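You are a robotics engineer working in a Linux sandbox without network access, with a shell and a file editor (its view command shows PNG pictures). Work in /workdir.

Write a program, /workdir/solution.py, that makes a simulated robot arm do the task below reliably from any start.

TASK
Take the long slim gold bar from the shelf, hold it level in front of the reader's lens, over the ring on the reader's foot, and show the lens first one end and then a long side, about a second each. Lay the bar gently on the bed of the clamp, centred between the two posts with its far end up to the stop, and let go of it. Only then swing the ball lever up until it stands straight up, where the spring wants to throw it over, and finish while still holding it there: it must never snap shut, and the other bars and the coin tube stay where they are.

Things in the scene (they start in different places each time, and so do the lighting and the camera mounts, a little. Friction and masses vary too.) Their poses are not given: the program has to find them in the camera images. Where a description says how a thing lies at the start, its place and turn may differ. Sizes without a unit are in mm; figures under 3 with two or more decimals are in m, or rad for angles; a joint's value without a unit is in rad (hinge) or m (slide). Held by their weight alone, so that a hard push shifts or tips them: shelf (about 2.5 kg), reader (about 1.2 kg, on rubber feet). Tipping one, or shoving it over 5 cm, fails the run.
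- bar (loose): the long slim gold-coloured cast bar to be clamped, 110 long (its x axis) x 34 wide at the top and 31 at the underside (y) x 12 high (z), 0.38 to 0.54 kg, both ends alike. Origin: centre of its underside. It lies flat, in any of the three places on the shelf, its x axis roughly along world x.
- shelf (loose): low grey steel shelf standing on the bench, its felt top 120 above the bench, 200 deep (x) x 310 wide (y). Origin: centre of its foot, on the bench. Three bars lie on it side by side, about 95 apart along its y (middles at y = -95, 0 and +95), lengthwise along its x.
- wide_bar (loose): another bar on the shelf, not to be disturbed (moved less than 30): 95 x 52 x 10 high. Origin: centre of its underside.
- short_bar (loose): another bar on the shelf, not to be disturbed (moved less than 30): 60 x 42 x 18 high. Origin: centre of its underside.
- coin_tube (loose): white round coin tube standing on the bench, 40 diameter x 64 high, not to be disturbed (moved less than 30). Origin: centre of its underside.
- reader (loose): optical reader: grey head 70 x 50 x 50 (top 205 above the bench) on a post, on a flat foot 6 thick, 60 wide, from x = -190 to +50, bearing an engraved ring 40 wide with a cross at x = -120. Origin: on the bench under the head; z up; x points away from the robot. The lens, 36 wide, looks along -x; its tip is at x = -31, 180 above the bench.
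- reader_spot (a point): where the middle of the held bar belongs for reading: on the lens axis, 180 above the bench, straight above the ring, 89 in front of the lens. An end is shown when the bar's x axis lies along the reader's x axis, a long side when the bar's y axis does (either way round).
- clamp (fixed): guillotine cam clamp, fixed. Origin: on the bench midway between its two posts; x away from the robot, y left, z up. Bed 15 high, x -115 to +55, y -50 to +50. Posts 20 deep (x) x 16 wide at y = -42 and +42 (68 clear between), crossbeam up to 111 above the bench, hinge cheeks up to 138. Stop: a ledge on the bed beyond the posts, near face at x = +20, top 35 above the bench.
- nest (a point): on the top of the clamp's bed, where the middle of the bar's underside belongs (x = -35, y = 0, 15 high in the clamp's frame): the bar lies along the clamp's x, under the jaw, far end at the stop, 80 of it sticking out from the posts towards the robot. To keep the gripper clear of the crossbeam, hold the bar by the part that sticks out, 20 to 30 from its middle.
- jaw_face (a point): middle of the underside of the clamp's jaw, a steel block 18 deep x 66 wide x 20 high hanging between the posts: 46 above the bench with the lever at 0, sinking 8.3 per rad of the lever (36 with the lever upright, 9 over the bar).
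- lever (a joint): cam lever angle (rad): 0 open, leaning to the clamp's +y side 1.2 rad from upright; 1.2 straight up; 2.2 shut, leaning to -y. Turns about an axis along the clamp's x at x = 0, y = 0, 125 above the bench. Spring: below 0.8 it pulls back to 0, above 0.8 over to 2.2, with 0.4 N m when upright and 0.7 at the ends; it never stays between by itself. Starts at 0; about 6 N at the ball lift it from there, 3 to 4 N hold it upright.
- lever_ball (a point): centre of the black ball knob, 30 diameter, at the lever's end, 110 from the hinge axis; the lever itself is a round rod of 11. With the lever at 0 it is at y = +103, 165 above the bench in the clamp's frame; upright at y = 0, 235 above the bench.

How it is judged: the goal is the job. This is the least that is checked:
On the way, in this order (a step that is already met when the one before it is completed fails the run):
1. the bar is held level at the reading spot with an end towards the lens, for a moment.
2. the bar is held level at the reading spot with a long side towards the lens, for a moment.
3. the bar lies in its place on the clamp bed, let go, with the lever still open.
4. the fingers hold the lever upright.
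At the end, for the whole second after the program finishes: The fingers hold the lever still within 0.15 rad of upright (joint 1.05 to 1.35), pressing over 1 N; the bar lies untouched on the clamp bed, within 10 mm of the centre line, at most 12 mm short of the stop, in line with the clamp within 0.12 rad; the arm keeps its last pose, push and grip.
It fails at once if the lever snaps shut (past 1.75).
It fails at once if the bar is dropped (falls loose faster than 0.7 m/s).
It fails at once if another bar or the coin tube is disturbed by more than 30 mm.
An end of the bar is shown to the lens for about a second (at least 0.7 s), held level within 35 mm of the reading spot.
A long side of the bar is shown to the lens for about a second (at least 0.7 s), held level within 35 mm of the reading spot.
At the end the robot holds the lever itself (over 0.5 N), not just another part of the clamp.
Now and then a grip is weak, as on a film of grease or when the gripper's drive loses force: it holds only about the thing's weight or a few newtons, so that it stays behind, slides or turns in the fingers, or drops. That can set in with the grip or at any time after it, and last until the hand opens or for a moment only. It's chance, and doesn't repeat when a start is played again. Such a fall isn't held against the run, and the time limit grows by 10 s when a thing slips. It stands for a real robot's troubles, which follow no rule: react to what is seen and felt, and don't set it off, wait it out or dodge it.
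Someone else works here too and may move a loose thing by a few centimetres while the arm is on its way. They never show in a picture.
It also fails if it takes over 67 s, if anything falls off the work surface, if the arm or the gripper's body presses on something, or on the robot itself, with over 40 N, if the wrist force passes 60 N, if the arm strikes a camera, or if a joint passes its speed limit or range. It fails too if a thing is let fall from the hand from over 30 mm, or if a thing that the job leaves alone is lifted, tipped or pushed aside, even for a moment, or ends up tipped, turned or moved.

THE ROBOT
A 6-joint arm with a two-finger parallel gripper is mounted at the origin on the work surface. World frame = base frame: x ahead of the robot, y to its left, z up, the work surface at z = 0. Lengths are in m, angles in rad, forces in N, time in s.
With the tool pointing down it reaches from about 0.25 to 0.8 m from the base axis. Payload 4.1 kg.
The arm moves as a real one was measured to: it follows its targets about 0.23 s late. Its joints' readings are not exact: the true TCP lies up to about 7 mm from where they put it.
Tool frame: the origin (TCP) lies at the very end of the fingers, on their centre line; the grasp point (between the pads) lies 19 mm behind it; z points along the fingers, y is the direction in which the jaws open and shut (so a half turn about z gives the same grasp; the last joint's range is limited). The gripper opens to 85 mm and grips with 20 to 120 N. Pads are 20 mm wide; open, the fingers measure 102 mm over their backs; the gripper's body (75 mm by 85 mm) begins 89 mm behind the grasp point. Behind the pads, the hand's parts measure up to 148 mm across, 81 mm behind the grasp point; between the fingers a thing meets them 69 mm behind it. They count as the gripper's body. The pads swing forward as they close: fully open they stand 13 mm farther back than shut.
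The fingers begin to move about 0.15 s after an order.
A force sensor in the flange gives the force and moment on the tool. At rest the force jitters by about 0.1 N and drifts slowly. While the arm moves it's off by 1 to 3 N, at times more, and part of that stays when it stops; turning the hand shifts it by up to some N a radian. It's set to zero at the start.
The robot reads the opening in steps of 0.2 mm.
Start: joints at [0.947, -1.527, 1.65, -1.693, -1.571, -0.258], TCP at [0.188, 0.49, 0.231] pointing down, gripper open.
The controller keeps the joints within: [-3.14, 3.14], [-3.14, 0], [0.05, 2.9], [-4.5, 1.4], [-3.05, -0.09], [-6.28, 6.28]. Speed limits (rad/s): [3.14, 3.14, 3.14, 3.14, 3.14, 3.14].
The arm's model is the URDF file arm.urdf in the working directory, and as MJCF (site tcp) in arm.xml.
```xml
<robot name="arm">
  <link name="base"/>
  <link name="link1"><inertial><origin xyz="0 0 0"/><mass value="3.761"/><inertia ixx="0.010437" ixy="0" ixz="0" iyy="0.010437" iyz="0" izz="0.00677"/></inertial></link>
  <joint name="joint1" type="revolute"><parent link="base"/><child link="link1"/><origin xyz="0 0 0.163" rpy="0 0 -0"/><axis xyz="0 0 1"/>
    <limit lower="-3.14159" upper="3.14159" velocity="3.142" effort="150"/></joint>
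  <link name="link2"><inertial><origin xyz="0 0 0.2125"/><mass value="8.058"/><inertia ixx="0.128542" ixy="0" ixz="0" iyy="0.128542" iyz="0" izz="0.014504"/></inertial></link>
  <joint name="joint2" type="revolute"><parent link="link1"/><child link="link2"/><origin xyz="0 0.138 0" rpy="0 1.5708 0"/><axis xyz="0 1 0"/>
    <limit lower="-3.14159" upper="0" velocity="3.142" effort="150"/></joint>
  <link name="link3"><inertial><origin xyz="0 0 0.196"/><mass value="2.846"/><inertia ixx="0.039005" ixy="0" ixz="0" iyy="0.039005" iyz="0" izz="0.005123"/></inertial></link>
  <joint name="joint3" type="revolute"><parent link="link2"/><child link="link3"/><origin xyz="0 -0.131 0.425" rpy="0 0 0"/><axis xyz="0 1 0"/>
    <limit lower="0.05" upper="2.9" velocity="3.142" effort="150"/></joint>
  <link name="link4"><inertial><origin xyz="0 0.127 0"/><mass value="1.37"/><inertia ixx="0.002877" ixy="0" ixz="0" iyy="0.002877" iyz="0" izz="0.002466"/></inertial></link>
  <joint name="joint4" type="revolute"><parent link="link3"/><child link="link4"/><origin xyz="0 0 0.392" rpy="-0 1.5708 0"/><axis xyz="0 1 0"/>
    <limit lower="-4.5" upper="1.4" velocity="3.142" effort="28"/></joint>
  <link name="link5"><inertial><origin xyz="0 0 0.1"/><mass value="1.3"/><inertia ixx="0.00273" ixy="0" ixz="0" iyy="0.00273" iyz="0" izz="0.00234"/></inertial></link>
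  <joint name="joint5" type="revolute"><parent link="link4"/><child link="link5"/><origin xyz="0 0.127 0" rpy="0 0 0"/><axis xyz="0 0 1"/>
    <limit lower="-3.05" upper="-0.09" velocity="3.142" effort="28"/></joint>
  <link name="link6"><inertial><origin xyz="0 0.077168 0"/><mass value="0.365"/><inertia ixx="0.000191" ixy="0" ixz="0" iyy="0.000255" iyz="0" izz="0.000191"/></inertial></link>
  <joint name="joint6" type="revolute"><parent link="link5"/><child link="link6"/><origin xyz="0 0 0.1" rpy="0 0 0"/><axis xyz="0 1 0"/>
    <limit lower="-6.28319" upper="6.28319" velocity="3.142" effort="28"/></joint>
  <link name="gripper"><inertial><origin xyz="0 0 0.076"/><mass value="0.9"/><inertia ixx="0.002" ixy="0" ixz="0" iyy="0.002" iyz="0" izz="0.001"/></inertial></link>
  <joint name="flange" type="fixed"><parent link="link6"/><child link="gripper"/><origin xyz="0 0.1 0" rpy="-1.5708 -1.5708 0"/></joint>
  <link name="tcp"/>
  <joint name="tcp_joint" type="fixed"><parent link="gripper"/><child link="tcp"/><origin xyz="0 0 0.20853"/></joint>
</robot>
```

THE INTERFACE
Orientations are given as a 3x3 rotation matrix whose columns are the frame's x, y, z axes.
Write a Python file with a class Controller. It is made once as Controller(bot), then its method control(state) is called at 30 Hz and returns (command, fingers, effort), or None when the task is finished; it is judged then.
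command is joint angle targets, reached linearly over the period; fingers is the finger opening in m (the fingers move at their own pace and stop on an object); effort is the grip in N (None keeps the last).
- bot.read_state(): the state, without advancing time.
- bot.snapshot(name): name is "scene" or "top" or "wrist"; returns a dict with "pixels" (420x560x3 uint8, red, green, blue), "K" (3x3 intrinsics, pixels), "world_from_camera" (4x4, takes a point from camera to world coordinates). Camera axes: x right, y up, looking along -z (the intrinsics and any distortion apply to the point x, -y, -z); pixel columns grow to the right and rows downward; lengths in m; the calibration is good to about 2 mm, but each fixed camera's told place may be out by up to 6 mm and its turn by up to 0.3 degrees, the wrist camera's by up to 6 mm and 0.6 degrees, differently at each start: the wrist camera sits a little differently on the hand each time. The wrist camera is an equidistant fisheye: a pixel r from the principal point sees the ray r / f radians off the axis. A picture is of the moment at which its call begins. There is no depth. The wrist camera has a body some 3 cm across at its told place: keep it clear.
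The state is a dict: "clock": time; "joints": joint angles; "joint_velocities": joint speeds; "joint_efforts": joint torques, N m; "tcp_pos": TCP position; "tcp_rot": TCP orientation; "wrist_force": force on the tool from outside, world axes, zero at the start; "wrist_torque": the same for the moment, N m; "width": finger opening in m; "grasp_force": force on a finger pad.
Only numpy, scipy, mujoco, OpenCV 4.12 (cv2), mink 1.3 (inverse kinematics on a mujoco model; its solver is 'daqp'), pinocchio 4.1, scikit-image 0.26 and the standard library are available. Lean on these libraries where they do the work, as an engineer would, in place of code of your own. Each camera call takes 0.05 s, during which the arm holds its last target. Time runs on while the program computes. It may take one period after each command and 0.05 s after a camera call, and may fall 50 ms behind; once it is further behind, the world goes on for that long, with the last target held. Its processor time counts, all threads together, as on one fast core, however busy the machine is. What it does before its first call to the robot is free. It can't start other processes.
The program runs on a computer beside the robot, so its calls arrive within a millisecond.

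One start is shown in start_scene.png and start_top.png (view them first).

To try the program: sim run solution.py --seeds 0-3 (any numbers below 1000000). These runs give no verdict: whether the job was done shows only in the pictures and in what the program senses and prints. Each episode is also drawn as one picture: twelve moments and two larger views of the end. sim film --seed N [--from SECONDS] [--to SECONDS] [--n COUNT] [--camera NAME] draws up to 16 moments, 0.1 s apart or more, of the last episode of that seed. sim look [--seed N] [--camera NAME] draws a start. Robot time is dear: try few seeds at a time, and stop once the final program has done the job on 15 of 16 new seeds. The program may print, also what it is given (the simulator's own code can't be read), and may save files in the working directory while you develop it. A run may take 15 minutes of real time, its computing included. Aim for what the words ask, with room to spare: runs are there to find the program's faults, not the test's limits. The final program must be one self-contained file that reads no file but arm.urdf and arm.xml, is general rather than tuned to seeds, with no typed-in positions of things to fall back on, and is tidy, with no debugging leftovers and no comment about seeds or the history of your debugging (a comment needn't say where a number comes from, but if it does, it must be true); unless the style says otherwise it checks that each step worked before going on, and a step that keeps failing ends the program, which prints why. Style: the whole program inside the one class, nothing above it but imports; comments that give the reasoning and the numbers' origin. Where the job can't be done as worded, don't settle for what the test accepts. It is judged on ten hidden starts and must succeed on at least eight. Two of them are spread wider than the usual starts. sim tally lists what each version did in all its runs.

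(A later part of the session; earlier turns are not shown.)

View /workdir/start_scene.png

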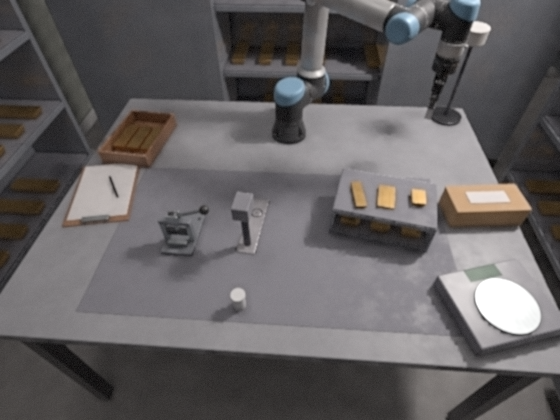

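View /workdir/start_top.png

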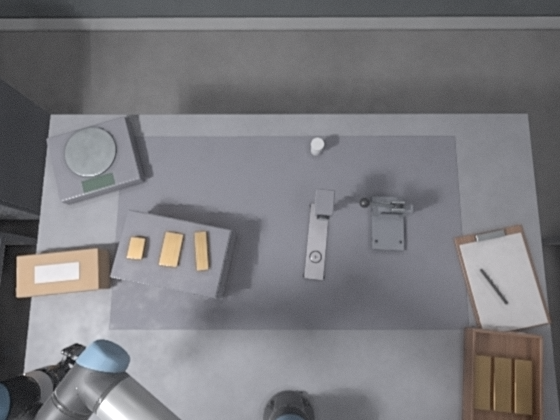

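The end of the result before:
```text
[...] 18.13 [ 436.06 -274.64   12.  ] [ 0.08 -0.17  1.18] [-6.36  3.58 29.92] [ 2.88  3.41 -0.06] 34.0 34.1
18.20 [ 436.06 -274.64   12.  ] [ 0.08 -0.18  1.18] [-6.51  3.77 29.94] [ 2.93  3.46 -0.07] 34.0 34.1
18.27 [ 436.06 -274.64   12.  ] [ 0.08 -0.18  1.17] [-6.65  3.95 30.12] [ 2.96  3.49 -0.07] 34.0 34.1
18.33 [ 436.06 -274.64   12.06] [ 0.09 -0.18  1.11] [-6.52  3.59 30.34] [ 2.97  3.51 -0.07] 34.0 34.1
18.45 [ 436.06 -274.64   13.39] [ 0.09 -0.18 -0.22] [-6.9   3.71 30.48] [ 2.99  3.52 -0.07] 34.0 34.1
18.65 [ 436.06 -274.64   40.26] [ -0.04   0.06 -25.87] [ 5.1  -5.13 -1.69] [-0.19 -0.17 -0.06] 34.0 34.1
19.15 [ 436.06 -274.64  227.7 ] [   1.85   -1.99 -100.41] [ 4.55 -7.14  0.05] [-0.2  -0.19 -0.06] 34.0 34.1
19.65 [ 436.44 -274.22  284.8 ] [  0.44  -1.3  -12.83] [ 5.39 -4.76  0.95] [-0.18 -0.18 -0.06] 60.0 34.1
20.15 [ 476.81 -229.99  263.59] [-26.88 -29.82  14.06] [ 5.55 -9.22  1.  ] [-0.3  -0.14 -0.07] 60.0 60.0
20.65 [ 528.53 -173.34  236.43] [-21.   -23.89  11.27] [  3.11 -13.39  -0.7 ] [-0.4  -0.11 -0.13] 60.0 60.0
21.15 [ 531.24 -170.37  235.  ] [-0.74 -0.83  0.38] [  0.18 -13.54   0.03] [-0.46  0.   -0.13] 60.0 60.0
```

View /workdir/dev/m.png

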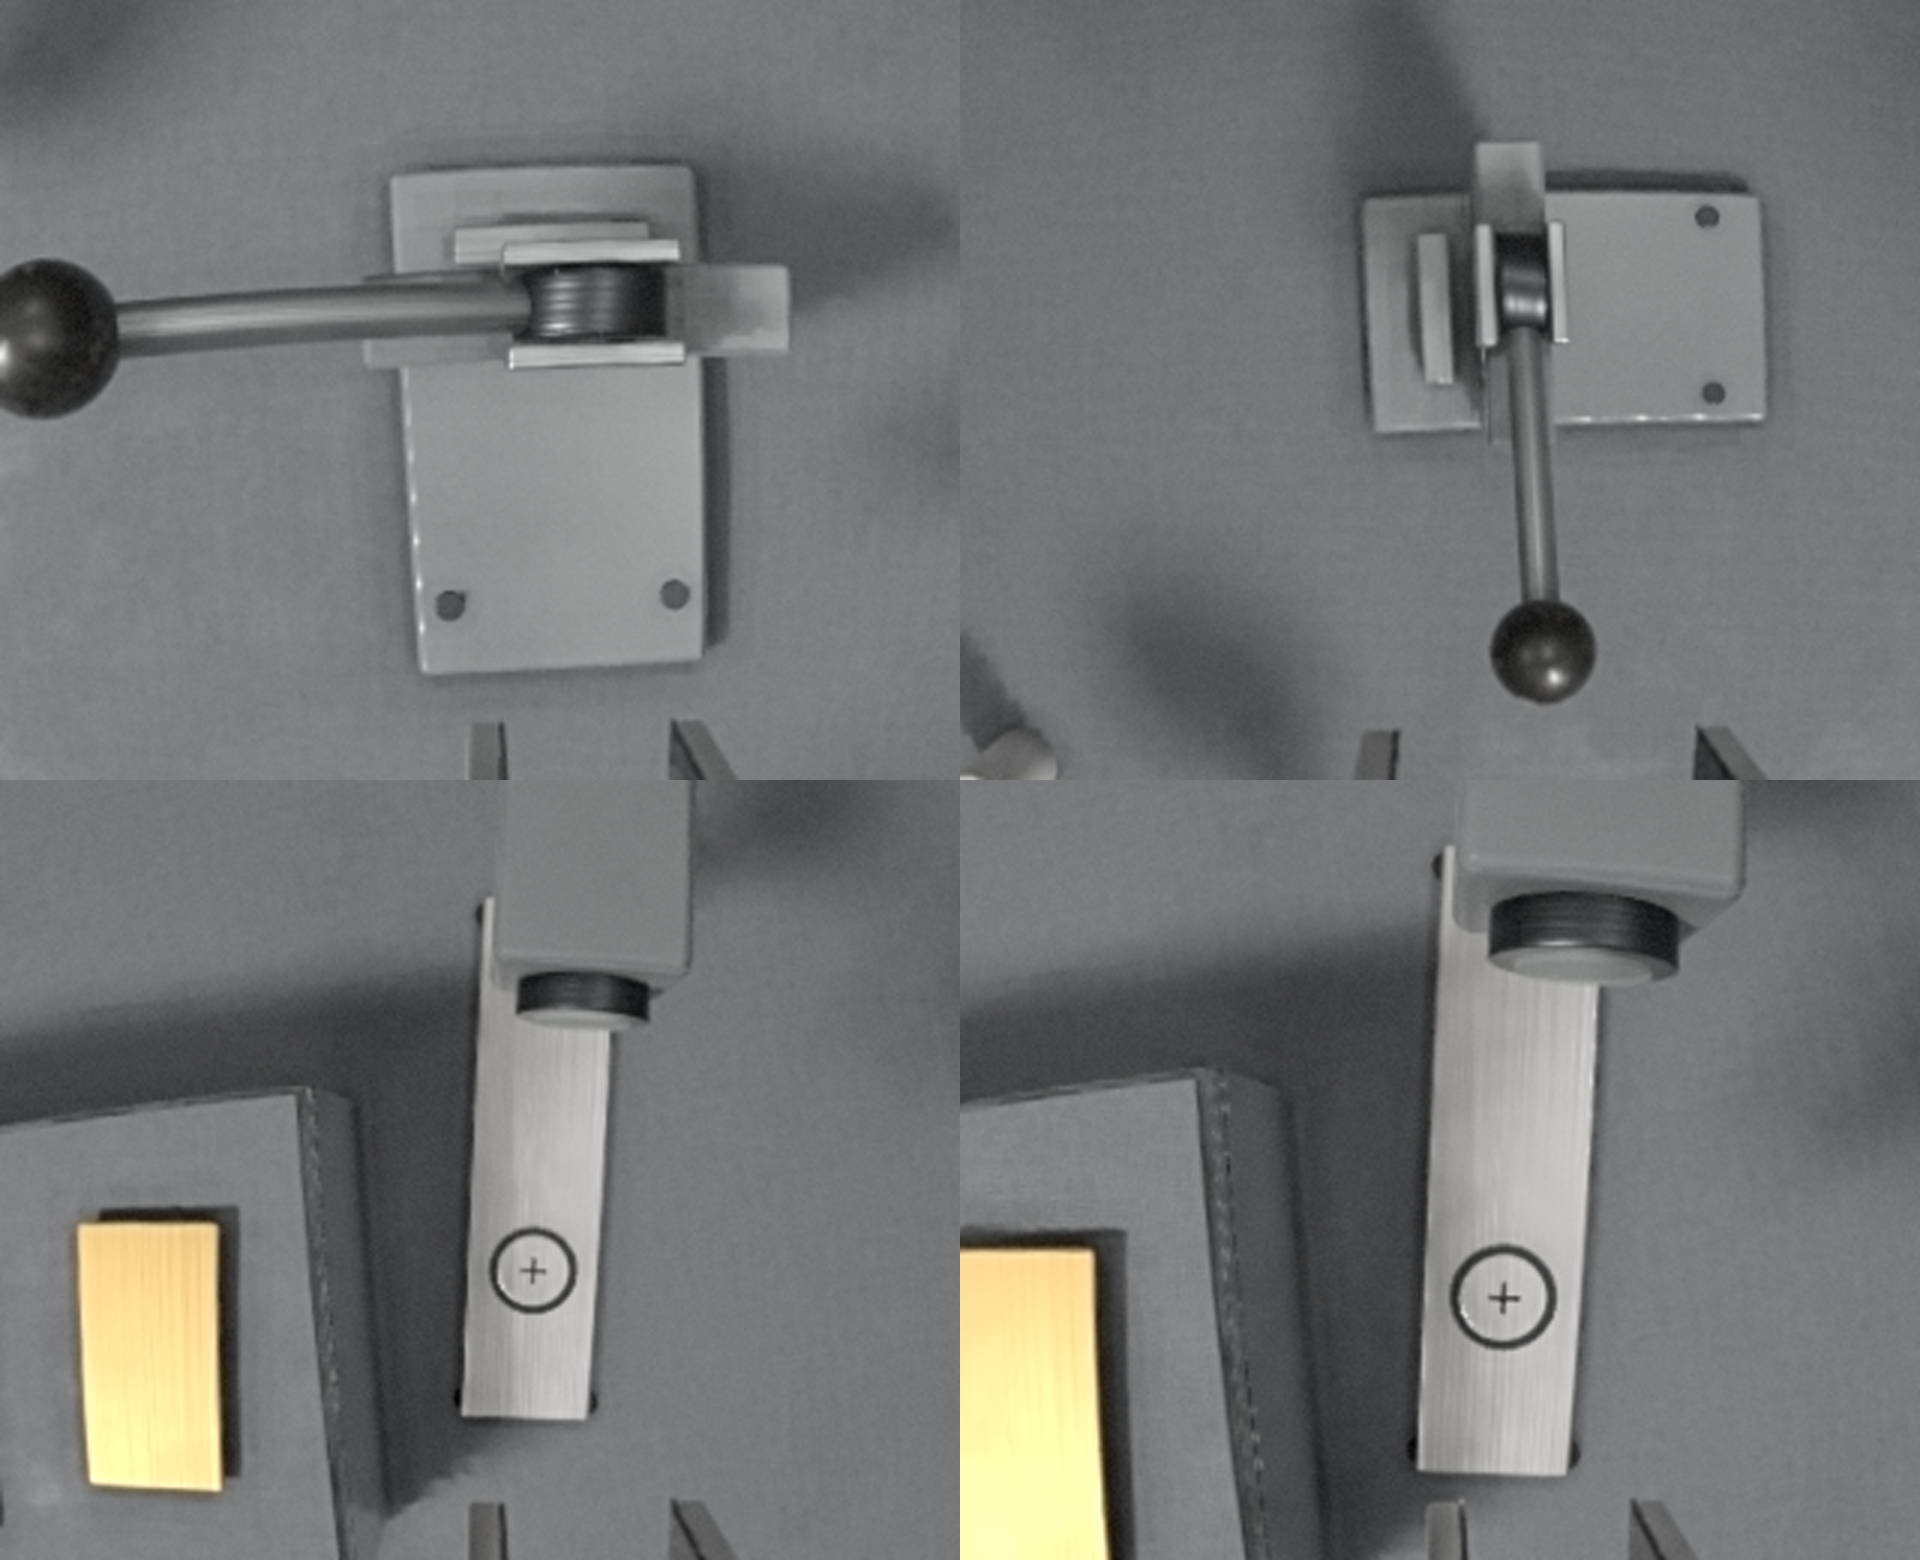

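```bash
cd /workdir; cat > dev/meas.py <<'E'
import pickle,cv2,numpy as np
from scipy.optimize import least_squares
from scipy.spatial.transform import Rotation as Rot
np.set_printoptions(precision=1,suppress=True,linewidth=200)
sh,log=pickle.load(open('dev/p1.pkl','rb'))
def ray(s,u,v):
    K=s['K'];T=s['world_from_camera'];x=(u-K[0,2])/K[0,0];y=(v-K[1,2])/K[1,1];r=np.hypot(x,y)
    return T[:3,3],T[:3,:3]@[x/r*np.sin(r),-y/r*np.sin(r),-np.cos(r)]
def bp(i,X,Y,z,ox=0,oy=0):
    o,d=ray(sh[i],120+(X-ox-1)/3,(Y-oy-1)/3); return (o+d*(z/1e3-o[2])/d[2])*1e3
for i,ox,c,pts in [(10,0,[(391,178),(692,166),(702,659),(421,673)],dict(screw=(15,[(451,605),(675,594)]),beam=(111,[(787,265),(790,351),(364,279),(365,366)]),cheek=(138,[(505,243),(678,240),(680,260),(510,348),(511,366),(685,361)]),stop=(35,[(455,230),(647,222)]),ball=(165,[(43,338)]))),
   (13,960,[(1376,431),(1365,198),(1760,196),(1765,420)],dict(screw=(15,[(1707,216),(1713,392)]),beam=(111,[(1476,143),(1540,143)]),cheek=(138,[(1477,226),(1491,226),(1550,224),(1563,224),(1568,341),(1482,345)]),stop=(35,[(1418,235),(1445,235),(1452,383),(1426,383)]),ball=(165,[(1543,651)])))]:
    C=np.array([bp(i,*p,15,ox) for p in c]); ex=C[0]+C[1]-C[2]-C[3]; ex/=np.linalg.norm(ex); R=np.array([ex,np.cross([0,0,1],ex),[0,0,1]]); o=C.mean(0)+30*ex-[0,0,15]
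    print(o,np.arctan2(ex[1],ex[0])*57.3,(C-o)@R.T)
    for k,(z,P) in pts.items(): print(k,*[R@(bp(i,*p,z,ox)-o) for p in P])
# pads
s=sh[2];T=np.eye(4);T[:3,:3]=s['st']['tcp_rot'];T[:3,3]=s['st']['tcp_pos'];Ti=np.linalg.inv(T)
for X,Y,y in [(220,100,-42.6),(226,188,-42.6),(172,262,-42.6),(660,94,42.6),(649,180,42.6),(757,352,42.6),(772,245,42.6)]:
    o,d=ray(s,170+(X-1)/3,215+(Y-1)/3);o=Ti[:3,:3]@o+Ti[:3,3];d=Ti[:3,:3]@d
    print((o+d*(y/1e3-o[1])/d[1])*1e3)
E
python dev/meas.py
```

```text
[ 525.3 -275.1    0. ] 2.7749320049102963 [[  53.1   49.1   15. ]
 [  54.2  -49.1   15. ]
 [-113.5  -48.8   15. ]
 [-113.7   48.8   15. ]]
screw [-90.1  37.1  15. ] [-89.8 -39.1  15. ]
beam [ 11.3 -49.8 111. ] [ -9.  -49.9 111. ] [ 10.6  47.6 111. ] [ -9.4  48.5 111. ]
cheek [ 13.6  16.  138. ] [ 13.5 -18.6 138. ] [  9.4 -18.8 138. ] [ -7.7  16.  138. ] [-11.3  16.  138. ] [-11.3 -19.1 138. ]
stop [31.4 28.7 35. ] [ 32.1 -29.7  35. ]
ball [  1.3 101.7 165. ]
[ 529.9 -272.2    0. ] 2.565205900873382 [[  53.6   49.4   15. ]
 [  53.6  -49.4   15. ]
 [-113.8  -48.9   15. ]
 [-113.4   48.9   15. ]]
screw [-89.5 -39.1  15. ] [-89.9  36.8  15. ]
beam [ 10.3 -48.8 111. ] [-10.  -48.3 111. ]
cheek [ 12.1 -17.4 138. ] [  8.1 -17.2 138. ] [ -9.1 -17.5 138. ] [-12.8 -17.4 138. ] [-13.   17.3 138. ] [ 12.1  17.8 138. ]
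stop [ 31.9 -29.5  35. ] [ 21.3 -29.   35. ] [21.  30.4 35. ] [31.3 29.9 35. ]
ball [ -0.9 102.4 165. ]
[  5.  -42.6 -12.6]
[-15.8 -42.6  -9.8]
[  4.9 -42.6 -72.6]
[  8.6  42.6 -20.2]
[-10.   42.6 -20.1]
[ -9.6  42.6 -79.3]
[  7.4  42.6 -76.3]
```

```bash
cd /workdir; cat > dev/vis.py <<'E'
import itertools
import cv2
import mink
import mujoco
import numpy as np
from scipy.optimize import least_squares
from scipy.spatial.transform import Rotation


class Controller:
    # ------------------------------------------------------------------ geometry
    @staticmethod
    def pose(xyz=(0, 0, 0), yaw=0.0, pitch=0.0, roll=0.0):
        T = np.eye(4)
        T[:3, :3] = Rotation.from_euler("ZYX", [yaw, pitch, roll]).as_matrix()
        T[:3, 3] = xyz
        return T

    @staticmethod
    def apply(T, points):
        return np.asarray(points) @ T[:3, :3].T + T[:3, 3]

    @staticmethod
    def heading(T):
        return np.arctan2(T[1, 0], T[0, 0])

    @staticmethod
    def line(a, b, normal, sign=0, step=6):
        a, b = np.array(a, float), np.array(b, float)
        n = max(2, round(np.linalg.norm(b - a) / step))
        points = a + (b - a) * ((np.arange(n) + 0.5) / n)[:, None]
        along = (b - a) / np.linalg.norm(b - a)
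        return np.c_[points / 1000, np.tile([*along, *normal, sign], (n, 1))]

    @classmethod
    def rectangle(cls, x0, x1, y, z, sign=0, step=6):
        return np.vstack([cls.line((x0, -y, z), (x0, y, z), (-1, 0, 0), sign, step),
                          cls.line((x1, -y, z), (x1, y, z), (1, 0, 0), sign, step),
                          cls.line((x0, -y, z), (x1, -y, z), (0, -1, 0), sign, step),
                          cls.line((x0, y, z), (x1, y, z), (0, 1, 0), sign, step)])

    @staticmethod
    def circle(centre, radius, sign, n, axis=(0, 0, 1)):
        turn = Rotation.align_vectors([axis], [(0, 0, 1)])[0]
        a = np.arange(n) * 2 * np.pi / n
        out = turn.apply(np.c_[np.cos(a), np.sin(a), 0 * a])
        along = turn.apply(np.c_[-np.sin(a), np.cos(a), 0 * a])
        return np.c_[(centre + radius * out) / 1000, along, out, np.full(n, sign)]

    def clamp_model(self, eye):
        ball = np.array([0, 102.5, 164.9])
        sight = eye * 1000 - ball
        edges = np.vstack([self.rectangle(-114.5, 54.5, 49.5, 15), self.rectangle(-10, 10, 49.5, 111),
                           self.rectangle(-12.5, 12.5, 17.5, 138, step=4)[12+6:],
                           self.circle((-90, 38, 16), 5.5, 1, 8), self.circle((-90, -38, 16), 5.5, 1, 8),
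                           self.circle(ball, 15.05, 1, 36, sight / np.linalg.norm(sight))])
        solids = [(-9, 9, -49, 49, 16, 110), (-11.5, 11.5, -16.5, 16.5, 111, 137), (-6, 6, 10, 85, 128, 158), (-9, 9, 93, 112, 156, 174)]
        return edges, solids

    def reader_model(self, eye):
        edges = np.vstack([self.rectangle(-190, 50, 30, 6, step=8), self.rectangle(-20, 50, 25, 205, step=8),
                           self.circle((-120, 0, 6), 20.5, 1, 24), self.circle((-120, 0, 6), 16.5, -1, 16),
                           self.circle((-31, 0, 180), 18, 0, 24, (1, 0, 0))])
        solids = [(-19, 49, -24, 24, 155, 204), (-30, -19, -12, 12, 168, 192), (5, 25, -10, 10, 7, 155)]
        return edges, solids

    def bar_model(self, eye, size=(110, 34, 31, 12)):
        length, top, bottom, height = size
        corner = {s: np.array([s[0] * length, s[1] * (top if s[2] > 0 else bottom), s[2] * height]) / 2
                  for s in itertools.product((-1, 1), repeat=3)}
        slope = (top - bottom) / 2 / height
        edges = []
        for a, b in itertools.combinations(corner, 2):
            shared = [i for i in range(3) if a[i] == b[i]]
            if len(shared) == 2:
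                normals = [np.eye(3)[i] * a[i] - (i == 1) * np.array([0, 0, slope]) for i in shared]
                facing = [n @ (eye * 1000 - corner[a]) > 0 for n in normals]
                if facing[0] != facing[1]:
                    edges.append(self.line(corner[a], corner[b], corner[a] * (corner[a] == corner[b]) / 20, -1, 3))
        return np.vstack(edges), []

    def pad_edges(self, width):
        tip = -self.pad_setback(width) * 1000
        edges = []
        for side in (-1, 1):
            y = side * width * 500
            edges += [self.line((-10, y, tip - 2), (-10, y, tip - 45), (-1, 0, 0), 0, 2),
                      self.line((-9, y, tip), (9, y, tip), (0, 0, 1), 1, 1.5),
                      self.line((10, y, tip), (10, y + side * 5, tip), (0, 0, 1), 0, 0.7),
                      self.line((10, y + side * 0.8, tip - 4), (10, y + side * 0.8, tip - 45), (1, 0, 0), 1, 3)]
        return np.vstack(edges)

    @staticmethod
    def pad_setback(width):
        return 0.0572 - np.sqrt(0.0575 ** 2 - (width / 2 - 0.0055) ** 2)

    # ------------------------------------------------------------------ vision
    def develop(self, shot, name, state):
        rgb = shot["pixels"].astype(np.float32)
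        r, g, b = cv2.split(rgb)
        view = dict(K=shot["K"], camera=shot["world_from_camera"], fisheye=name == "wrist", solids=[], rgb=shot["pixels"],
                    grey=cv2.GaussianBlur(np.log((r + g + b) / 3 + 20), (0, 0), 0.7),
                    gold=cv2.GaussianBlur(((r + g) / 2 - b) / ((r + g) / 2 + 30), (0, 0), 0.7))
        if name == "wrist":
            view["camera"] = view["camera"] @ self.mount_error
            view["tool"] = tool = self.tool_pose(state)
            w, tip = state["width"] * 500, 1 - self.pad_setback(state["width"]) * 1000
            view["solids"] = [(tool, (-12, 12, w - 1.5, w + 11, -75, tip)), (tool, (-12, 12, -w - 11, -w + 1.5, -75, tip)),
                              (tool, (-20, 20, -76, 76, -110, -68))]
        return view

    @staticmethod
    def tool_pose(state):
        T = np.eye(4)
        T[:3, :3], T[:3, 3] = state["tcp_rot"], state["tcp_pos"]
        return T

    @staticmethod
    def project(view, points):
        p = (points - view["camera"][:3, 3]) @ view["camera"][:3, :3] * [1, -1, -1]
        r = np.hypot(p[:, 0], p[:, 1]) + 1e-12
        scale = np.arctan2(r, p[:, 2]) / r if view["fisheye"] else 1 / p[:, 2]
        return p[:, :2] * scale[:, None] * view["K"][0, 0] + view["K"][:2, 2]

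    @staticmethod
    def back_project(view, pixels, z):
        p = (pixels - view["K"][:2, 2]) / view["K"][0, 0]
        r = np.hypot(p[:, 0], p[:, 1]) + 1e-12
        rays = np.c_[p, r / np.tan(r) if view["fisheye"] else np.ones(len(p))] * [1, -1, -1] @ view["camera"][:3, :3].T
        eye = view["camera"][:3, 3]
        return eye + rays * ((z - eye[2]) / rays[:, 2:])

    def unobstructed(self, view, points, solids):
        free = np.ones(len(points), bool)
        for T, box in solids:
            inverse = np.linalg.inv(T)
            eye = self.apply(inverse, view["camera"][:3, 3])
            rays = self.apply(inverse, points) - eye + 1e-12
            t = (np.reshape(box, (3, 2)) / 1000 - eye[:, None]) / rays[:, :, None]
            free &= np.maximum(t.min(2).max(1), 0) > np.minimum(t.max(2).min(1), 1)
        return free

    def search(self, views, model, centre, reach, yaws, cell=0.003):
        nx, ny = (np.asarray(reach) / cell).astype(int)
        margin = int(0.2 / cell)
        xs = centre[0] + cell * np.arange(-nx - margin, nx + margin + 1)
        ys = centre[1] + cell * np.arange(-ny - margin, ny + margin + 1)
        grid = np.stack(np.meshgrid(xs, ys, [0.0], indexing="ij"), -1).reshape(-1, 3)
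        edges = model(np.array([0, 0, 10.0]))[0]
        edges = edges[np.abs(edges[:, 5]) + np.abs(edges[:, 8]) < 0.05]
        maps = {}
        for z in np.unique(edges[:, 2].round(2)):
            level = edges[edges[:, 2].round(2) == z, 2].mean()
            maps[z] = 0
            for view in views:
                uv = self.project(view, grid + [0, 0, level]).astype(np.float32).reshape(len(xs), len(ys), 2)
                flat = cv2.remap(view["grey"], uv, None, cv2.INTER_LINEAR, borderMode=cv2.BORDER_REPLICATE)
                g = cv2.Sobel(flat, -1, 0, 1) + 1j * cv2.Sobel(flat, -1, 1, 0)
                size = np.abs(g) + 1e-6
                maps[z] = maps[z] + np.stack([g / (size + 0.6), g * g / size / (size + 0.3)])
        best = (-np.inf,)
        for yaw in yaws:
            turn = np.exp(1j * yaw)
            at = (edges[:, 0] + 1j * edges[:, 1]) * turn / cell + margin * (1 + 1j)
            normal = (edges[:, 6] + 1j * edges[:, 7]) * turn
            total = np.zeros((2 * nx + 1, 2 * ny + 1), np.complex64)
            for p, n, z, sign in zip(at, normal, edges[:, 2].round(2), edges[:, 9]):
                i, j = round(p.real), round(p.imag)
                window = maps[z][int(sign == 0), i:i + 2 * nx + 1, j:j + 2 * ny + 1]
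                total += window * np.complex64(np.conj(sign * n if sign else n * n))
            i, j = np.unravel_index(total.real.argmax(), total.shape)
            best = max(best, (total.real[i, j] / len(edges) / len(views), xs[i + margin], ys[j + margin], yaw))
        return self.pose((best[1], best[2], 0), best[3]), best[0]

    def fit(self, views, model, start, spread, channel="grey", reaches=(6, 3, 2)):
        def moved(x):
            T = start.copy()
            T[:3, :3] = start[:3, :3] @ Rotation.from_rotvec(x[3:] * spread[3:]).as_matrix()
            T[:3, 3] += start[:3, :3] @ (x[:3] * spread[:3])
            return T

        def residuals(x):
            T = moved(x)
            return np.concatenate([((self.project(v, self.apply(T, p)) - seen) * n).sum(1) for v, p, seen, n in matches] + [x])

        spread, x = np.array(spread, float), np.zeros(6)
        for reach in reaches:
            T, matches, expected = moved(x), [], 0
            for view in views:
                edges, solids = model(self.apply(np.linalg.inv(T), view["camera"][:3, 3]))
                points = self.apply(T, edges[:, :3])
                uv = self.project(view, points)
                along, out = (self.project(view, points + 1e-4 * edges[:, i:i + 3] @ T[:3, :3].T) - uv for i in (3, 6))
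                n = along[:, ::-1] * [1, -1] / np.linalg.norm(along, axis=1, keepdims=True)
                n *= np.where((n * out).sum(1) < 0, -1, 1)[:, None]
                offsets = np.arange(-reach - 1, reach + 1.1, 0.5)
                taps = (uv[:, None] + offsets[:, None] * n[:, None]).astype(np.float32)
                slope = np.gradient(cv2.remap(view[channel], taps, None, cv2.INTER_CUBIC), 0.5, axis=1)
                slope = np.where(edges[:, 9:] == 0, np.abs(slope), slope * edges[:, 9:])
                inner = slope[:, 1:-1]
                peaks = inner * (inner >= slope[:, :-2]) * (inner >= slope[:, 2:])
                k = (peaks * np.exp(-0.5 * (offsets[1:-1] / reach) ** 2)).argmax(1)
                rows = np.arange(len(k))
                a, b, c = (slope[rows, k + i] for i in range(3))
                shift = offsets[k + 1] + np.clip(0.25 * (a - c) / np.minimum(a - 2 * b + c, -1e-9), -0.25, 0.25)
                visible = self.unobstructed(view, points, view["solids"] + [(T, s) for s in solids])
                visible &= (uv > reach + 2).all(1) & (uv < np.array(view[channel].shape[::-1]) - reach - 3).all(1)
                good = visible & (peaks[rows, k] > (0.03 if channel == "gold" else 0.015))
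                expected += visible.sum()
                matches.append((view, edges[good, :3], (uv + shift[:, None] * n)[good], n[good]))
            x = least_squares(residuals, x, loss="soft_l1" if reach > 3 else "cauchy", f_scale=0.7, max_nfev=12, ftol=1e-3).x
        self.matches = matches
        return moved(x), (np.abs(residuals(x)[:-6]) < 1).sum() / max(expected, 20)

    def calibrate(self, view, width):
        told = view["camera"]
        edges = self.pad_edges(width)
        M = np.linalg.inv(told) @ view["tool"]
        edges[:, :9] = np.c_[self.apply(M, edges[:, :3]), edges[:, 3:6] @ M[:3, :3].T, edges[:, 6:9] @ M[:3, :3].T]
        view = dict(view, solids=[])
        starts = [told @ self.pose((x, y, 0)) for x in (-0.004, 0, 0.004) for y in (-0.004, 0, 0.004)]
        fits = [self.fit([view], lambda eye: (edges, []), s, [0.003] * 3 + [0.004] * 3, reaches=(4, 2)) for s in starts]
        seen, score = self.fit([view], lambda eye: (edges, []), max(fits, key=lambda f: f[1])[0], [0.003] * 3 + [0.004] * 3, reaches=(2,))
        return np.linalg.inv(seen) @ told, score
E
cat > dev/t1.py <<'E'
import sys,pickle,time,glob; sys.path.insert(0,'dev')
from vis import *
np.set_printoptions(precision=1,suppress=True,linewidth=200)
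c=Controller(); c.mount_error=np.eye(4)
sh,log=pickle.load(open('dev/p1.pkl','rb'))
def draw(c,T,k=0,box=(0,420,0,560),f=2):
    v,p,seen,n=c.matches[k]; im=cv2.resize(v['rgb'][...,::-1],None,fx=f,fy=f,interpolation=cv2.INTER_CUBIC)
    for a,b in zip(c.project(v,c.apply(T,p)),seen):
        cv2.circle(im,tuple(((b+.5)*f-.5).round().astype(int)),1,(0,0,255),-1); cv2.circle(im,tuple(((a+.5)*f-.5).round().astype(int)),1,(0,255,0),-1)
    return im[box[0]*f:box[1]*f,box[2]*f:box[3]*f]
if __name__=='__main__':
  E=[];ims=[]
  for i in range(24):
    s=dict(sh[2],pixels=cv2.imread(f'dev/looks/wrist_{i}.png')[...,::-1].copy())
    v=c.develop(s,'wrist',s['st']); t=time.time(); M,sc=c.calibrate(v,.0853); t=time.time()-t
    seen=v['camera']@np.linalg.inv(M); tip=np.linalg.inv(v['tool'])@seen@np.linalg.inv(v['camera'])@v['tool']
    e=np.r_[M[:3,3]*1e3,Rotation.from_matrix(M[:3,:3]).as_rotvec()*57.3,tip[:3,3]*1e3];E.append(e);print(i,e,'%.2f %.2f'%(sc,t))
    ims.append(draw(c,seen,0,(230,340,200,450),3))
  print(np.mean(E,0),np.std(E,0))
  cv2.imwrite('dev/m.png',np.vstack([np.hstack(ims[i:i+2]) for i in range(0,8,2)]))
  c.mount_error,_=c.calibrate(c.develop(sh[2],'wrist',sh[2]['st']),.0853)
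  V=[c.develop(s,s['name'],s['st']) for s in sh]
  P=lambda T:(T[:3,3]*1e3,Rotation.from_matrix(T[:3,:3]).as_euler('ZYX')*57.3)
  for name,model,ids in [('clamp',c.clamp_model,[0,1,9,10,11,12,13]),('reader',c.reader_model,[0,1,6,7,8])]:
    t=time.time();T,sc=c.search(V[:1],model,(.57,-.1),(.22,.42),np.arange(-.7,.71,.05));print(name,P(T),sc,time.time()-t)
    for i in ids:
        t=time.time();T2,sc=c.fit([V[i]],model,T,[.01,.01,.005,1e-4,1e-4,.05],reaches=(10,6,3,2));print(i,*P(T2),'%.2f %.3f'%(sc,time.time()-t))
  for i in [0,3,4,5,6,7]:
    T,sc=c.fit([V[i]],c.bar_model,c.pose((.4685,.2974,.126),-.2),[.01,.01,.01,1e-4,1e-4,.1],'gold',(12,6,3,2));print(i,*P(T),sc)
E
OMP_NUM_THREADS=1 python dev/t1.py
```

View /workdir/dev/m.png

```text
0 [-2.4  3.9 -3.6 -0.  -0.4  0.1 -2.9  0.9 -4.4] 0.91 0.07
1 [ 4.7  0.2 -2.2  0.9 -0.1 -0.4 -2.4 -4.8 -3.3] 0.95 0.06
2 [ 0.1  1.4 -0.2  0.9  0.1  0.1 -4.2  0.3 -1.9] 0.81 0.06
3 [ 1.1  0.1 -5.   0.1 -0.  -0.6  1.2 -0.8 -4.9] 0.78 0.06
4 [ 0.7 -2.1  1.4  0.1  0.  -0.   1.4 -0.7  1.8] 0.99 0.06
5 [-1.  -5.1 -1.1  0.  -0.1 -0.   5.1  0.8  0.2] 0.79 0.05
6 [-0.9  1.9 -6.6  0.  -0.  -0.2 -0.1  1.  -6.8] 0.87 0.06
7 [ 3.6 -2.3  1.6  1.  -0.  -1.2 -1.1 -3.2  1. ] 0.89 0.06
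8 [ 3.3  2.  -3.7  0.1  0.2  0.3 -1.2 -2.6 -4.3] 0.79 0.06
9 [-1.2  0.1 -4.  -0.   0.1 -0.5  1.1  1.7 -3.8] 0.81 0.06
10 [ 4.3  2.5  0.9  0.1 -0.2 -0.3 -3.  -4.7  0.2] 0.83 0.06
11 [ 0.4  3.5  0.6  0.1  0.4 -0.3 -3.9  1.3 -0.6] 0.83 0.06
12 [ 1.3 -0.9 -6.8  0.2 -0.1 -0.1  2.1 -1.5 -6.5] 0.76 0.06
13 [-1.2  0.8 -4.9  0.   0.4 -0.1  0.5  2.5 -5.1] 0.87 0.07
14 [-0.8  2.9 -3.4  0.  -0.2 -0.3 -1.9  0.2 -4. ] 0.81 0.06
15 [ 5.2  0.3 -6.8  0.2 -0.4 -0.   0.9 -6.5 -6.8] 0.79 0.06
16 [ 1.9  3.7 -5.3  0.1  0.1 -0.1 -2.6 -1.7 -6.2] 0.97 0.06
17 [ 1.6 -2.5 -7.8  0.1  0.   0.   4.1 -1.5 -7. ] 0.85 0.06
18 [-0.   4.5 -5.8  0.1  0.   0.1 -3.1  0.1 -6.9] 0.79 0.06
19 [ 3.6  1.1 -2.1  0.1 -0.   0.4 -0.9 -3.9 -2.5] 0.81 0.06
20 [ 0.7  0.7 -4.8  0.1 -0.  -0.2  0.4 -0.7 -4.9] 0.79 0.06
21 [ 0.9 -1.8 -5.3  0.1  0.1 -0.2  2.7 -0.4 -4.8] 0.84 0.06
22 [ 0.1  1.7 -0.6  0.   0.   0.1 -1.6 -0.1 -1.1] 0.92 0.06
23 [ 0.4  3.  -7.6  0.1  0.1  0.2 -1.2 -0.2 -8.2] 0.77 0.06
[ 1.1  0.8 -3.5  0.2  0.  -0.1 -0.4 -1.  -3.8] [2.  2.3 2.9 0.3 0.2 0.3 2.4 2.2 2.8]
clamp (array([ 537., -268.,    0.]), array([2.9, 0. , 0. ])) 0.5346576 0.19546079635620117
0 [ 536.3 -269.6   -2.2] [3. 0. 0.] 0.96 0.014
1 [ 535.7 -265.1   14.1] [ 3.9 -0.   0. ] 0.82 0.014
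9 [ 528.  -275.1   -5.6] [ 2.9  0.  -0. ] 0.81 0.018
10 [ 528.6 -275.1   -5.1] [2.7 0.  0. ] 0.78 0.019
11 [ 535.5 -272.4    2.1] [ 2.9 -0.   0. ] 0.44 0.018
12 [ 536.9 -270.     0.9] [ 4.1  0.  -0. ] 0.31 0.019
13 [ 529.8 -275.1   -5.7] [ 3.1 -0.  -0. ] 0.81 0.016
reader (array([570.,  41.,   0.]), array([-14.3,   0. ,   0. ])) 0.50218534 0.1331465244293213
0 [571.3  42.3  -0.8] [-13.6   0.    0. ] 0.83 0.013
1 [560.6  42.7   3.8] [-13.3   0.    0. ] 0.87 0.012
6 [566.4  35.4  -2.6] [-13.8   0.   -0. ] 0.81 0.015
7 [566.5  35.2  -2.6] [-13.9   0.   -0. ] 0.75 0.015
8 [566.3  35.5  -2.5] [-13.8   0.   -0. ] 0.81 0.015
0 [462.7 279.9 205. ] [-14.   0.  -0.] 0.8942307692307693
3 [466.8 295.3 127.4] [-14.  -0.  -0.] 0.9029126213592233
4 [466.2 295.5 126.6] [-13.9  -0.   -0. ] 0.9230769230769231
5 [466.7 295.7 134.2] [-14.  -0.  -0.] 0.8247422680412371
6 [463.9 297.1 122.2] [-14.2   0.   -0. ] 0.9611650485436893
7 [463.5 297.6 121.2] [-15.   0.  -0.] 0.8349514563106796
```

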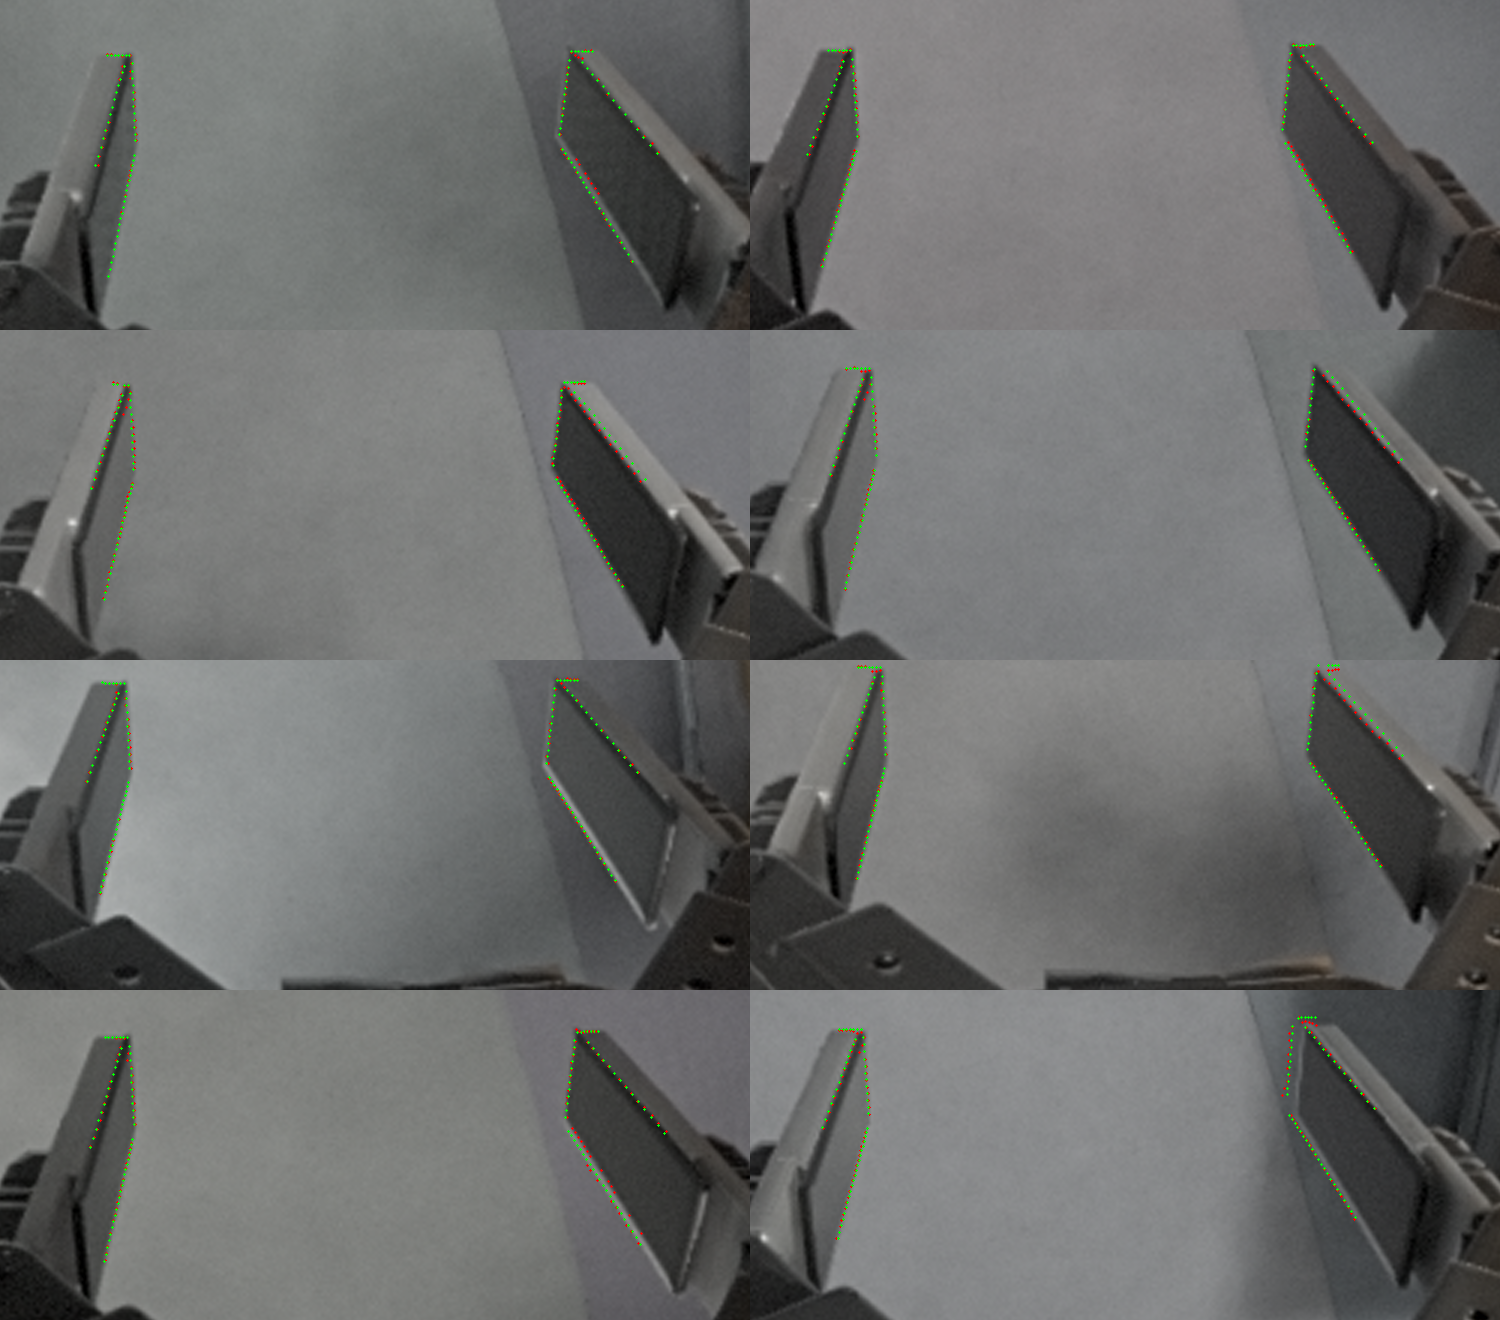

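```bash
cd /workdir; for s in $(seq 24 79); do for c in wrist top; do f=$(sim look --seed $s --camera $c | awk '{print $2}'); mv $f dev/looks/${c}_$s.png; done; done
python - <<'E'
import re
s=open('dev/vis.py').read()
s=s.replace('np.log((r + g + b) / 3 + 20)','(r + g + b) / 3 / np.median(g)').replace('((r + g) / 2 - b) / ((r + g) / 2 + 30)','((r + g) / 2 - b) / np.median(g)')
a=s.index('    def pad_edges');b=s.index('    @staticmethod\n    def pad_setback')
s=s[:a]+'''    PAD=[10,0,0,0]
    def pad_edges(self, width):
        hx,dy,dz,_=self.PAD
        tip = -self.pad_setback(width) * 1000+dz
        edges = []
        for side in (-1, 1):
            y = side * (width * 500+dy)
            edges += [self.line((-hx, y, tip - 2), (-hx, y, tip - 50), (-1, 0, 0), 1, 2),
                      self.line((-9, y, tip), (9, y, tip), (0, 0, 1), 1, 1.5),
                      self.line((hx, y, tip), (hx, y + side * 5, tip), (0, 0, 1), 0, 0.7),
                      self.line((hx, y + side * _, tip - 4), (hx, y + side * _, tip - 50), (1, 0, 0), 1, 3)]
        return np.vstack(edges)

'''+s[b:]
open('dev/vis.py','w').write(s)
E
cat > dev/t2.py <<'E'
from t1 import *
V=[c.develop(dict(sh[2],pixels=cv2.imread(f'dev/looks/wrist_{i}.png')[...,::-1].copy()),'wrist',sh[2]['st']) for i in range(80)]
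for P in [(10,0,0,.5),(10,.5,0,.5),(10,.8,0,0),(10.5,.5,0,.5),(11,.5,0,.5),(9.5,.5,0,.5),(10,.5,-1,.5),(10,0,1,.5)]:
  c.PAD=P;E=[]
  for v in V:
    M,sc=c.calibrate(v,.0853)
    seen=v['camera']@np.linalg.inv(M); tip=np.linalg.inv(v['tool'])@seen@np.linalg.inv(v['camera'])@v['tool']
    E.append(np.r_[M[:3,3]*1e3,Rotation.from_matrix(M[:3,:3]).as_rotvec()*573,tip[:3,3]*1e3,sc*100])
  print(P,np.mean(E,0),np.std(E,0),np.min(E,0)[-1])
E
OMP_NUM_THREADS=1 python dev/t2.py;OMP_NUM_THREADS=1 python dev/t1.py | tail -20
```

```text
(10, 0, 0, 0.5) [ 2.  -0.6 -2.5  2.5  1.2 -3.8  0.6 -1.4 -2.6 92.5] [2.1 2.9 2.8 3.4 2.9 4.1 2.8 2.3 2.8 6.7] 50.86206896551724
(10, 0.5, 0, 0.5) [ 1.8 -0.3 -0.5  2.5  1.3 -3.1 -0.3 -1.2 -0.7 95.3] [2.2 2.8 2.7 3.1 2.6 2.8 2.8 2.3 2.7 3.8] 84.48275862068965
(10, 0.8, 0, 0) [ 1.9 -0.8  0.7  4.6  1.6 -3.9 -0.8 -1.1  0.2 88.8] [2.3 2.8 2.7 4.  2.4 4.1 2.9 2.3 2.7 4.6] 79.3103448275862
(10.5, 0.5, 0, 0.5) [ 1.5 -0.7 -0.7  3.8  0.4 -1.9 -0.4 -1.2 -1.  78.2] [2.3 3.  2.5 5.1 2.7 4.3 2.9 2.4 2.6 4.1] 69.82758620689656
(11, 0.5, 0, 0.5) [ 0.5 -0.4 -0.8  1.8 -1.6  2.6 -0.1 -1.2 -0.8 76.1] [2.5 2.8 2.7 3.1 3.  3.6 3.1 2.3 2.6 4.6] 63.793103448275865
(9.5, 0.5, 0, 0.5) [ 1.4 -0.2 -0.2  1.3  0.6 -0.8 -0.2 -1.1 -0.3 93.9] [2.2 2.8 2.7 2.1 2.2 2.5 2.8 2.3 2.7 4.6] 81.03448275862068
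(10, 0.5, -1, 0.5) [ 1.8 -0.6  0.5  2.5  1.3 -3.1 -0.3 -1.2  0.2 95.3] [2.2 2.8 2.7 3.1 2.6 2.9 2.8 2.3 2.7 3.9] 81.03448275862068
(10, 0, 1, 0.5) [ 2.1 -0.3 -3.5  2.5  1.5 -3.8  0.6 -1.4 -3.6 92.1] [2.1 2.8 2.7 3.2 2.8 3.6 2.8 2.2 2.7 7. ] 52.58620689655172
clamp (array([ 537., -268.,    0.]), array([2.9, 0. , 0. ])) 0.54126954 0.22799468040466309
0 [ 536.7 -270.3   -5.2] [3. 0. 0.] 0.97 0.015
1 [ 534.5 -265.8   13. ] [ 3.7 -0.   0. ] 0.85 0.015
9 [ 527.6 -276.3   -6.5] [1.6 0.  0. ] 0.88 0.019
10 [ 527.9 -276.5   -5.5] [1.6 0.  0. ] 0.84 0.023
11 [ 535.3 -271.     0. ] [ 4.4 -0.  -0. ] 0.29 0.021
12 [ 536.4 -268.3    1.9] [ 3.8 -0.   0. ] 0.25 0.020
13 [ 528.4 -274.3   -6. ] [ 2. -0. -0.] 0.85 0.021
reader (array([570.,  41.,   0.]), array([-14.3,   0. ,   0. ])) 0.53831124 0.15763545036315918
0 [571.6  42.3  -2.1] [-13.6   0.    0. ] 0.86 0.016
1 [558.5  42.6   1.5] [-13.2   0.    0. ] 0.88 0.013
6 [565.1  33.   -3.6] [-15.2   0.   -0. ] 0.83 0.017
7 [564.8  32.9  -4.2] [-15.1   0.   -0. ] 0.73 0.017
8 [565.1  33.2  -3.7] [-15.1   0.   -0. ] 0.83 0.018
0 [469.3 302.4 124.8] [-13.5   0.    0. ] 0.9903846153846154
3 [463.8 295.1 115.2] [-15.2   0.    0. ] 1.0
4 [463.7 294.5 113.3] [-15.2   0.    0. ] 0.8932038834951457
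5 [463.7 295.1 114.8] [-15.2   0.    0. ] 1.0
6 [467.7 303.8 116.7] [-14.7   0.   -0. ] 0.6116504854368932
7 [467.8 308.3 116. ] [-14.7   0.   -0. ] 0.5825242718446602
```

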